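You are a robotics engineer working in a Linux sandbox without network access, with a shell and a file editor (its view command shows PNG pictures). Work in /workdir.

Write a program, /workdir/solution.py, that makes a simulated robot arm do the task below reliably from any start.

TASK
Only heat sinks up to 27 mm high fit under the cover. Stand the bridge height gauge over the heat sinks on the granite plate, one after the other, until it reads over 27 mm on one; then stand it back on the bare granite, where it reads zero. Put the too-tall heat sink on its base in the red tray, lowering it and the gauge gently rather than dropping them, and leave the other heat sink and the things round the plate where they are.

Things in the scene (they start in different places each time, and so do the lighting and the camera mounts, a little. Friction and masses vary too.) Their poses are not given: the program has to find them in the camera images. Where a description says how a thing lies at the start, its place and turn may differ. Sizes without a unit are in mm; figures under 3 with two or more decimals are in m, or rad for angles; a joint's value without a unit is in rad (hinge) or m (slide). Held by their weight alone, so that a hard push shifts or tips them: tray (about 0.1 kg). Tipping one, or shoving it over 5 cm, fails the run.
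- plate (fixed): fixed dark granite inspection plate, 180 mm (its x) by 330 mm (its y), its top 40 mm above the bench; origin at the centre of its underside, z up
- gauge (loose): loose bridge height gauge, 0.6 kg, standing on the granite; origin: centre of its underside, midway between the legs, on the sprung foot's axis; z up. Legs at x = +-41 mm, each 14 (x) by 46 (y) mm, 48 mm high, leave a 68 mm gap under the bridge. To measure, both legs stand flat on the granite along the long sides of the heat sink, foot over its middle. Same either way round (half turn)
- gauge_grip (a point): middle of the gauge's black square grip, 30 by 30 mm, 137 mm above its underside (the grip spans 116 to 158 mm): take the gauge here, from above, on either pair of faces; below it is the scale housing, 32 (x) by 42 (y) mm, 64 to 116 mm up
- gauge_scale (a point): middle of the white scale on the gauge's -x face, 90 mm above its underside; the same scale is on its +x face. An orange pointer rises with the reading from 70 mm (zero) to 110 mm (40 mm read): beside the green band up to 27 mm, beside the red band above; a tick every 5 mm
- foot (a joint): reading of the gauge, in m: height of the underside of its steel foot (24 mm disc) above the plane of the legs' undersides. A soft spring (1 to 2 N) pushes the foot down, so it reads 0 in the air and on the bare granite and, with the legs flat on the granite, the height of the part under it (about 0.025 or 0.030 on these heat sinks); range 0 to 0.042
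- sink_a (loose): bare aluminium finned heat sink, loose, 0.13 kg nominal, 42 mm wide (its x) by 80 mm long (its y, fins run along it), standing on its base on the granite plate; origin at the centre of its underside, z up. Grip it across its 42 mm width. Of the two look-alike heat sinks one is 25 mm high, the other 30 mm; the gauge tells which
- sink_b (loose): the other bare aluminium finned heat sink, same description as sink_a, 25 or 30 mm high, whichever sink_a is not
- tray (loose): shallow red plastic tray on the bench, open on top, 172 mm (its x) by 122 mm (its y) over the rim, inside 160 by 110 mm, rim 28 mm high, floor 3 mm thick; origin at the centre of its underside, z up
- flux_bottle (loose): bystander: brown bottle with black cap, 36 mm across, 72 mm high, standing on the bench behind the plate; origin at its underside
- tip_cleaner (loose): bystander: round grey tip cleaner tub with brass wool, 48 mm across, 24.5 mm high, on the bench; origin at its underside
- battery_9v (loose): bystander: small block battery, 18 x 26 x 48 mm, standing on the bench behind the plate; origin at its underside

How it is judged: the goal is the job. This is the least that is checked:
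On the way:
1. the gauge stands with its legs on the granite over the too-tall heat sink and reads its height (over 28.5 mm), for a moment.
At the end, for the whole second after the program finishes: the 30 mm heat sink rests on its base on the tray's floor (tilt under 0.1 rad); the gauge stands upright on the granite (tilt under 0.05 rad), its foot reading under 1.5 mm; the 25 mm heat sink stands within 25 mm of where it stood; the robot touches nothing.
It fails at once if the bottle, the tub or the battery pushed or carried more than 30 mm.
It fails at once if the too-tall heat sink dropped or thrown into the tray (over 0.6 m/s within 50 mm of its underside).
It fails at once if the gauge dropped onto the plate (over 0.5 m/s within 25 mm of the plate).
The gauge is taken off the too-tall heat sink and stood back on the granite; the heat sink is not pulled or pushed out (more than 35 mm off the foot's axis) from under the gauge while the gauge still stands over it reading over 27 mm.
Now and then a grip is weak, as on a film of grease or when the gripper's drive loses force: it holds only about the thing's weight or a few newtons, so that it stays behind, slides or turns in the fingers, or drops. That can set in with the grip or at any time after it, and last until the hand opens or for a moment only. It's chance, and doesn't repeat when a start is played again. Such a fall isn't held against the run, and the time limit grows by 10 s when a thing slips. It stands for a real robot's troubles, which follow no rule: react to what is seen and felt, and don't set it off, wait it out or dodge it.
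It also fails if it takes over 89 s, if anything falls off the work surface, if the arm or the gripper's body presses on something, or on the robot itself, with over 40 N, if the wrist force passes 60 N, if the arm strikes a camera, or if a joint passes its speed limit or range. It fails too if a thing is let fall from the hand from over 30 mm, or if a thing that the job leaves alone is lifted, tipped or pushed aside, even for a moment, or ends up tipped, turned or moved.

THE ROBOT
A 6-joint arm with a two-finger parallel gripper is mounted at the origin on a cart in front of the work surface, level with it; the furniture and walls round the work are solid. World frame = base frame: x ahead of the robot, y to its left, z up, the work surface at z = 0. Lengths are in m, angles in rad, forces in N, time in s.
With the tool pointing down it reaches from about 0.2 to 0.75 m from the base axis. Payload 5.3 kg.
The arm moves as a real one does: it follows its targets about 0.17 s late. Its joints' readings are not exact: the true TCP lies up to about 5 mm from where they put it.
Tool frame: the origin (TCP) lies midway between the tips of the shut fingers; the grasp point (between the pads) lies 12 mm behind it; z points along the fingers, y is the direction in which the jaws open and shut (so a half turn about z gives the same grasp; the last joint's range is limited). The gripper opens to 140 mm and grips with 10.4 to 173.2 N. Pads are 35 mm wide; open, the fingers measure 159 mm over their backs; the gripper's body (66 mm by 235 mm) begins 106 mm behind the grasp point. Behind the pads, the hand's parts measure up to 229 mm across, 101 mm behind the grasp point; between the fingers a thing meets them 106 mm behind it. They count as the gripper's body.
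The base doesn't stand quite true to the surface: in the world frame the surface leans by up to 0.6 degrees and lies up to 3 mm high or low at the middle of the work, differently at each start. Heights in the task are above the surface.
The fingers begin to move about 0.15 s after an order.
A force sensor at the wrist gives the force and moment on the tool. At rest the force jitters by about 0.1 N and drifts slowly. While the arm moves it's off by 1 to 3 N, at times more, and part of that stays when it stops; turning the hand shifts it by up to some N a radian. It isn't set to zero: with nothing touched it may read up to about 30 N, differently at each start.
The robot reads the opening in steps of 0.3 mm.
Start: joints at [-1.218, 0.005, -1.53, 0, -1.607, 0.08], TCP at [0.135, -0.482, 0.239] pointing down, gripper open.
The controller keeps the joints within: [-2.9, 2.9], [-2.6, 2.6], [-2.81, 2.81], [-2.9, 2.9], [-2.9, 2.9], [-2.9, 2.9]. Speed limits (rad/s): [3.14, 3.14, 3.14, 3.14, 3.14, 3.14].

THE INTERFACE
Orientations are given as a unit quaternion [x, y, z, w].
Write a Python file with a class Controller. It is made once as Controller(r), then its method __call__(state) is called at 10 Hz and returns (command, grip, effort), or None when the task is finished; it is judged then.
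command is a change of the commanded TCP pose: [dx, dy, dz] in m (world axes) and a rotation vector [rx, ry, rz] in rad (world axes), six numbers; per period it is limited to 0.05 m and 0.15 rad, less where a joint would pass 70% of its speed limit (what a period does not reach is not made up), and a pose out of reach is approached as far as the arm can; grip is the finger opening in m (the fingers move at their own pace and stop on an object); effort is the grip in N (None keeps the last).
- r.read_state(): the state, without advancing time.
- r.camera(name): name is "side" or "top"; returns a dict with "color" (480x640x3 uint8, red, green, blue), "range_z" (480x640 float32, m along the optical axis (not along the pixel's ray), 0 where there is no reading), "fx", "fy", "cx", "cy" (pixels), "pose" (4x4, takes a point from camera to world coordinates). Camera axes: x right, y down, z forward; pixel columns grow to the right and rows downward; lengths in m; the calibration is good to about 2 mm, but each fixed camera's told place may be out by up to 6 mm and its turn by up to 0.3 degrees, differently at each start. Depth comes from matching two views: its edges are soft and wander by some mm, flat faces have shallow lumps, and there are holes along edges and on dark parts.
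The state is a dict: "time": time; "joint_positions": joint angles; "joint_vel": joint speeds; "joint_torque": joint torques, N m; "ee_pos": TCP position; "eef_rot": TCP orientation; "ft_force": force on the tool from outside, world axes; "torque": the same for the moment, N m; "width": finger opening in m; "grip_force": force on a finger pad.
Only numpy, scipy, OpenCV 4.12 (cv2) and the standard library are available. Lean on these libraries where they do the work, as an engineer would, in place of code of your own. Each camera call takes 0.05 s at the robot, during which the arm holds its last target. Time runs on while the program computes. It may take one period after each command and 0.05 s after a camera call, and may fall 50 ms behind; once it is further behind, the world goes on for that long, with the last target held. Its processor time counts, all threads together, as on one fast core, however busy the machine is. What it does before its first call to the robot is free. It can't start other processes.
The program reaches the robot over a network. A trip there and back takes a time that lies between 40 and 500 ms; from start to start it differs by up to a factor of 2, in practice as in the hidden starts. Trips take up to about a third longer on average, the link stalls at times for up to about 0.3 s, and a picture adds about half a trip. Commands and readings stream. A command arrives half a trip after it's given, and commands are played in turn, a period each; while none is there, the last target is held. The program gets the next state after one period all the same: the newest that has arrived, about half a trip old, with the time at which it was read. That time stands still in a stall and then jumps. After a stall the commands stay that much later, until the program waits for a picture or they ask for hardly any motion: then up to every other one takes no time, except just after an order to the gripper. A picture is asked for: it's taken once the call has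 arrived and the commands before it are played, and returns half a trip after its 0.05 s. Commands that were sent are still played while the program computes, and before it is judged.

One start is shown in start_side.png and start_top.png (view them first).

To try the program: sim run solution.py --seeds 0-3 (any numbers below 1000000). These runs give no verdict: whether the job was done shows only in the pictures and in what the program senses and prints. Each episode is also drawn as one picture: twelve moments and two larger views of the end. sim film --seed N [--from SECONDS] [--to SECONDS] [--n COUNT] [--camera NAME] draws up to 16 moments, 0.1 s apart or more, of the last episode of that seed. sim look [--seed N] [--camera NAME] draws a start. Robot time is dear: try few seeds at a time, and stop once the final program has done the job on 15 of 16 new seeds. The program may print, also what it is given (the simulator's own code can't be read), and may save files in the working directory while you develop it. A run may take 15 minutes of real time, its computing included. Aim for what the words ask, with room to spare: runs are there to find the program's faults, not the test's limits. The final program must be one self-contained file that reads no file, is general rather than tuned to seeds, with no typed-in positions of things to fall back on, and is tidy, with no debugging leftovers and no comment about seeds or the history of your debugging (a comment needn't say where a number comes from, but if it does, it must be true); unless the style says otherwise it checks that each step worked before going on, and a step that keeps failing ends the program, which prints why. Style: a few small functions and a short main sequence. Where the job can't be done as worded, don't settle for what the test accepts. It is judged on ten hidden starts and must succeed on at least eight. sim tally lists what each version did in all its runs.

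View /workdir/start_side.png

View /workdir/start_top.png

```bash
cd /workdir; ls -la; sim --help; sim run --help; sim look --help; sim film --help; nproc; python3 -c "import matplotlib"
```

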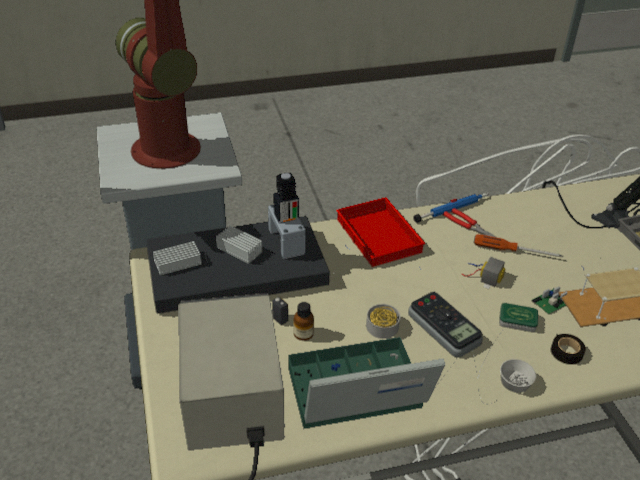

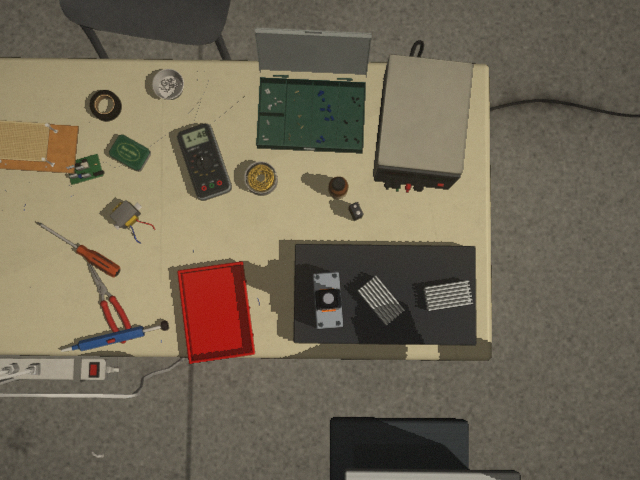

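```text
total 952
drwxr-xr-x  3 agent agent   4096 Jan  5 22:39 .
drwxr-xr-x 23 root  root    4096 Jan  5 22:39 ..
drwxr-xr-x  2 agent agent   4096 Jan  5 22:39 pics
-rw-r--r--  1 agent agent 479749 Jan  1  1970 start_side.png
-rw-r--r--  1 agent agent 477948 Jan  1  1970 start_top.png
usage: sim [-h] {run,look,film,tally} ...

positional arguments:
  {run,look,film,tally}

options:
  -h, --help            show this help message and exit
usage: sim run [-h] [--seeds SEEDS] [--film] program

positional arguments:
  program

options:
  -h, --help     show this help message and exit
  --seeds SEEDS
  --film
usage: sim look [-h] [--seed SEED] [--camera CAMERA]

options:
  -h, --help       show this help message and exit
  --seed SEED
  --camera CAMERA
usage: sim film [-h] [--seed SEED] [--from START] [--to STOP] [--n N]
                [--camera CAMERA]

options:
  -h, --help       show this help message and exit
  --seed SEED
  --from START
  --to STOP
  --n N
  --camera CAMERA
4
Traceback (most recent call last):
  File "<string>", line 1, in <module>
    import matplotlib
ModuleNotFoundError: No module named 'matplotlib'
```

```bash
cd /workdir; mkdir -p data; cat > grab.py <<'E'
import numpy as np, pickle, time, os
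class Controller:
    def __init__(s, r): s.r=r
    def __call__(s, st):
        d={'st':st}
        for n in ('top','side'):
            d[n]=[s.r.camera(n) for _ in range(3)]
        print(st, s.r.read_state()['time'])
        k='%.5f'%d['top'][0]['pose'][0,3]
        print(k)
        pickle.dump(d,open('/workdir/data/g_%s.pkl'%k,'wb'))
        return None
E
sim run grab.py --seeds 0-7; ls data pics; sim tally
```

```text
seed 0: ran (2.31 s)
  peaks (forces smoothed over 0.04 s; joint_speed as a share of its limit): {'wrist_N': 0.08, 'joint_speed': 0.0}
  printed:
    {'time': 0.0, 'joint_positions': array([-1.21782493e+00,  5.58538859e-03, -1.53019187e+00,  1.78995242e-04,
           -1.60670260e+00,  8.01317539e-02]), 'joint_vel': array([ 0.00070062, -0.0005545 , -0.0014967 , -0.00095978, -0.00173348,
           -0.00017306]), 'joint_torque': array([-4.70293242e-02, -3.24313868e+01,  3.43784772e+01, -2.25124112e+00,
            2.75929068e-02,  9.23760902e-03]), 'ee_pos': array([ 0.13470665, -0.48125892,  0.23806178]), 'eef_rot': array([ 7.96703514e-01, -6.04370173e-01, -3.25567673e-04, -3.14308203e-04]), 'ft_force': array([  8.7732299 ,  17.1617465 , -28.76503607]), 'torque': array([ 0.5949141 , -0.02682032,  0.16591875]), 'grip_force': 0.0, 'width': 0.140185} 0.9667
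    0.43151
seed 1: ran (2.03 s)
  peaks (forces smoothed over 0.04 s; joint_speed as a share of its limit): {'wrist_N': 0.05, 'joint_speed': 0.0}
  printed:
    {'time': 0.0, 'joint_positions': array([-1.21779865e+00,  5.61543661e-03, -1.53023638e+00,  1.40644160e-04,
           -1.60669200e+00,  8.02157940e-02]), 'joint_vel': array([-0.00049776,  0.00014064, -0.00118116,  0.00010738,  0.00097069,
            0.00081864]), 'joint_torque': array([ 2.53450979e-01, -3.25899444e+01,  3.43759709e+01, -1.62942774e+00,
            3.32533783e-02,  2.15101434e-02]), 'ee_pos': array([ 0.13469893, -0.48124768,  0.23802684]), 'eef_rot': array([ 7.96685634e-01, -6.04393721e-01, -3.62850018e-04, -3.15368022e-04]), 'ft_force': array([  2.63843983, -16.14718402,  -7.41169015]), 'torque': array([ 0.0461774 , -0.01466025,  0.05498883]), 'grip_force': 0.0, 'width': 0.140185} 0.7167
    0.44286
seed 2: ran (2.43 s)
  peaks (forces smoothed over 0.04 s; joint_speed as a share of its limit): {'wrist_N': 0.08, 'joint_speed': 0.0}
  printed:
    {'time': 0.0, 'joint_positions': array([-1.21774898e+00,  5.61551262e-03, -1.53021568e+00,  1.77282554e-04,
           -1.60672865e+00,  8.02414503e-02]), 'joint_vel': array([-0.0005375 , -0.00075025,  0.00029555,  0.00047629,  0.00153629,
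           -0.00142264]), 'joint_torque': array([-1.16557120e-01, -3.24554088e+01,  3.43801447e+01, -1.71267113e+00,
            3.38901051e-02, -1.66274432e-02]), 'ee_pos': array([ 0.13473511, -0.48122887,  0.23803507]), 'eef_rot': array([ 7.96693281e-01, -6.04383632e-01, -3.59752714e-04, -3.35095161e-04]), 'ft_force': array([ -0.6532732 ,  -6.32870728, -24.62852921]), 'torque': array([ 0.11047252, -0.37640114,  0.09444959]), 'grip_force': 0.0, 'width': 0.140185} 1.0833
    0.41475
seed 3: ran (2.18 s)
  peaks (forces smoothed over 0.04 s; joint_speed as a share of its limit): {'wrist_N': 0.05, 'joint_speed': 0.0}
  printed:
    {'time': 0.0, 'joint_positions': array([-1.21777696e+00,  5.61188011e-03, -1.53025329e+00,  1.78264013e-04,
           -1.60664739e+00,  8.01990370e-02]), 'joint_vel': array([-0.00083562,  0.00083774,  0.00068216,  0.00083594, -0.00084175,
           -0.00093712]), 'joint_torque': array([-2.93471630e-01, -3.27767582e+01,  2.83579375e+01, -2.30202260e+00,
            7.08338398e-04, -3.36166977e-03]), 'ee_pos': array([ 0.13472875, -0.48125072,  0.23801814]), 'eef_rot': array([ 7.96697658e-01, -6.04377881e-01, -3.39561277e-04, -3.22790040e-04]), 'ft_force': array([ 8.03549606, -0.15756985,  0.50575343]), 'torque': array([-0.00973363, -0.10216051,  0.06920704]), 'grip_force': 0.0, 'width': 0.140185} 0.8417
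    0.41817
seed 4: ran (2.07 s)
  peaks (forces smoothed over 0.04 s; joint_speed as a share of its limit): {'wrist_N': 0.03, 'joint_speed': 0.0}
  printed:
    {'time': 0.0, 'joint_positions': array([-1.21779024e+00,  5.61737477e-03, -1.53023060e+00,  1.92677153e-04,
           -1.60668449e+00,  8.01968669e-02]), 'joint_vel': array([-2.83045404e-04,  4.84972254e-04, -3.47318637e-04, -7.64457744e-04,
           -5.75172680e-04,  3.48769213e-05]), 'joint_torque': array([ 1.97875247e-01, -3.27144350e+01,  2.83643431e+01, -2.17355426e+00,
           -2.38327313e-02, -1.25579713e-02]), 'ee_pos': array([ 0.13472587, -0.48124416,  0.23802589]), 'eef_rot': array([ 7.96694454e-01, -6.04382095e-01, -3.44062977e-04, -3.34219888e-04]), 'ft_force': array([-19.85648555,  -1.54680941,  -6.07178635]), 'torque': array([-0.09055367,  0.54771782,  0.16383991]), 'grip_force': 0.0, 'width': 0.140185} 0.75
    0.44160
seed 5: ran (2.21 s)
  peaks (forces smoothed over 0.04 s; joint_speed as a share of its limit): {'wrist_N': 0.08, 'joint_speed': 0.0}
  printed:
    {'time': 0.0, 'joint_positions': array([-1.21777804e+00,  5.58125977e-03, -1.53023301e+00,  1.24442786e-04,
           -1.60668265e+00,  8.01569361e-02]), 'joint_vel': array([ 3.59375037e-04,  1.62149868e-03, -7.77352248e-04, -1.52004591e-03,
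            4.43239632e-04, -5.30515714e-05]), 'joint_torque': array([-8.99246650e-02, -3.24179582e+01,  3.43618376e+01, -1.68441887e+00,
            2.18112682e-02,  1.07212541e-02]), 'ee_pos': array([ 0.13470436, -0.48125279,  0.23804642]), 'eef_rot': array([ 7.96709486e-01, -6.04362298e-01, -3.47449569e-04, -2.95924854e-04]), 'ft_force': array([  4.05179751, -20.23099156,  -3.91071457]), 'torque': array([-1.37237371, -0.1498244 , -0.6513948 ]), 'grip_force': 0.0, 'width': 0.140185} 0.8833
    0.40792
seed 6: ran (2.57 s)
  peaks (forces smoothed over 0.04 s; joint_speed as a share of its limit): {'wrist_N': 0.04, 'joint_speed': 0.0}
  printed:
    {'time': 0.0, 'joint_positions': array([-1.21783207e+00,  5.57739155e-03, -1.53023976e+00,  1.53456259e-04,
           -1.60673834e+00,  8.02359516e-02]), 'joint_vel': array([-8.45455154e-04,  1.41386563e-03, -7.73020968e-05, -9.16968770e-04,
           -2.84934394e-04,  4.31570731e-04]), 'joint_torque': array([ 1.75676247e-01, -3.25545213e+01,  2.83869572e+01, -1.61492540e+00,
            4.35670516e-02,  1.03208551e-02]), 'ee_pos': array([ 0.13468085, -0.48123085,  0.23804343]), 'eef_rot': array([ 7.96669581e-01, -6.04414875e-01, -3.64318420e-04, -3.23908753e-04]), 'ft_force': array([-9.0821122 , 22.74291146,  2.55646869]), 'torque': array([ 0.70502789,  0.3473549 , -0.61677672]), 'grip_force': 0.0, 'width': 0.140185} 1.225
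    0.42581
seed 7: ran (2.4 s)
  peaks (forces smoothed over 0.04 s; joint_speed as a share of its limit): {'wrist_N': 0.06, 'joint_speed': 0.0}
  printed:
    {'time': 0.0, 'joint_positions': array([-1.21781329e+00,  5.61684236e-03, -1.53024620e+00,  1.15339388e-04,
           -1.60668725e+00,  8.01671473e-02]), 'joint_vel': array([-7.33534396e-04,  8.34109640e-06, -1.82924886e-05,  1.11382305e-04,
            1.78282075e-03, -9.79541483e-04]), 'joint_torque': array([-2.12846827e-01, -3.24447845e+01,  2.83776549e+01, -2.24695043e+00,
            1.68420177e-02, -3.20729945e-02]), 'ee_pos': array([ 0.13468099, -0.48125146,  0.23802265]), 'eef_rot': array([ 7.96695640e-01, -6.04380530e-01, -3.72380244e-04, -3.06471048e-04]), 'ft_force': array([  4.76100348, -15.99050887,   1.80628794]), 'torque': array([-0.37722927, -0.13053291, -0.14129275]), 'grip_force': 0.0, 'width': 0.140185} 1.0583
    0.42568
8 run
data:
g_0.40792.pkl
g_0.41475.pkl
g_0.41817.pkl
g_0.42568.pkl
g_0.42581.pkl
g_0.43151.pkl
g_0.44160.pkl
g_0.44286.pkl

pics:
version 1, grab.py: 8 runs, on seeds 0-7; peak wrist force 0 N, highest fall 0 mm, largest shift of a thing to be left alone 0 mm
The program as it stands hasn't run.
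```

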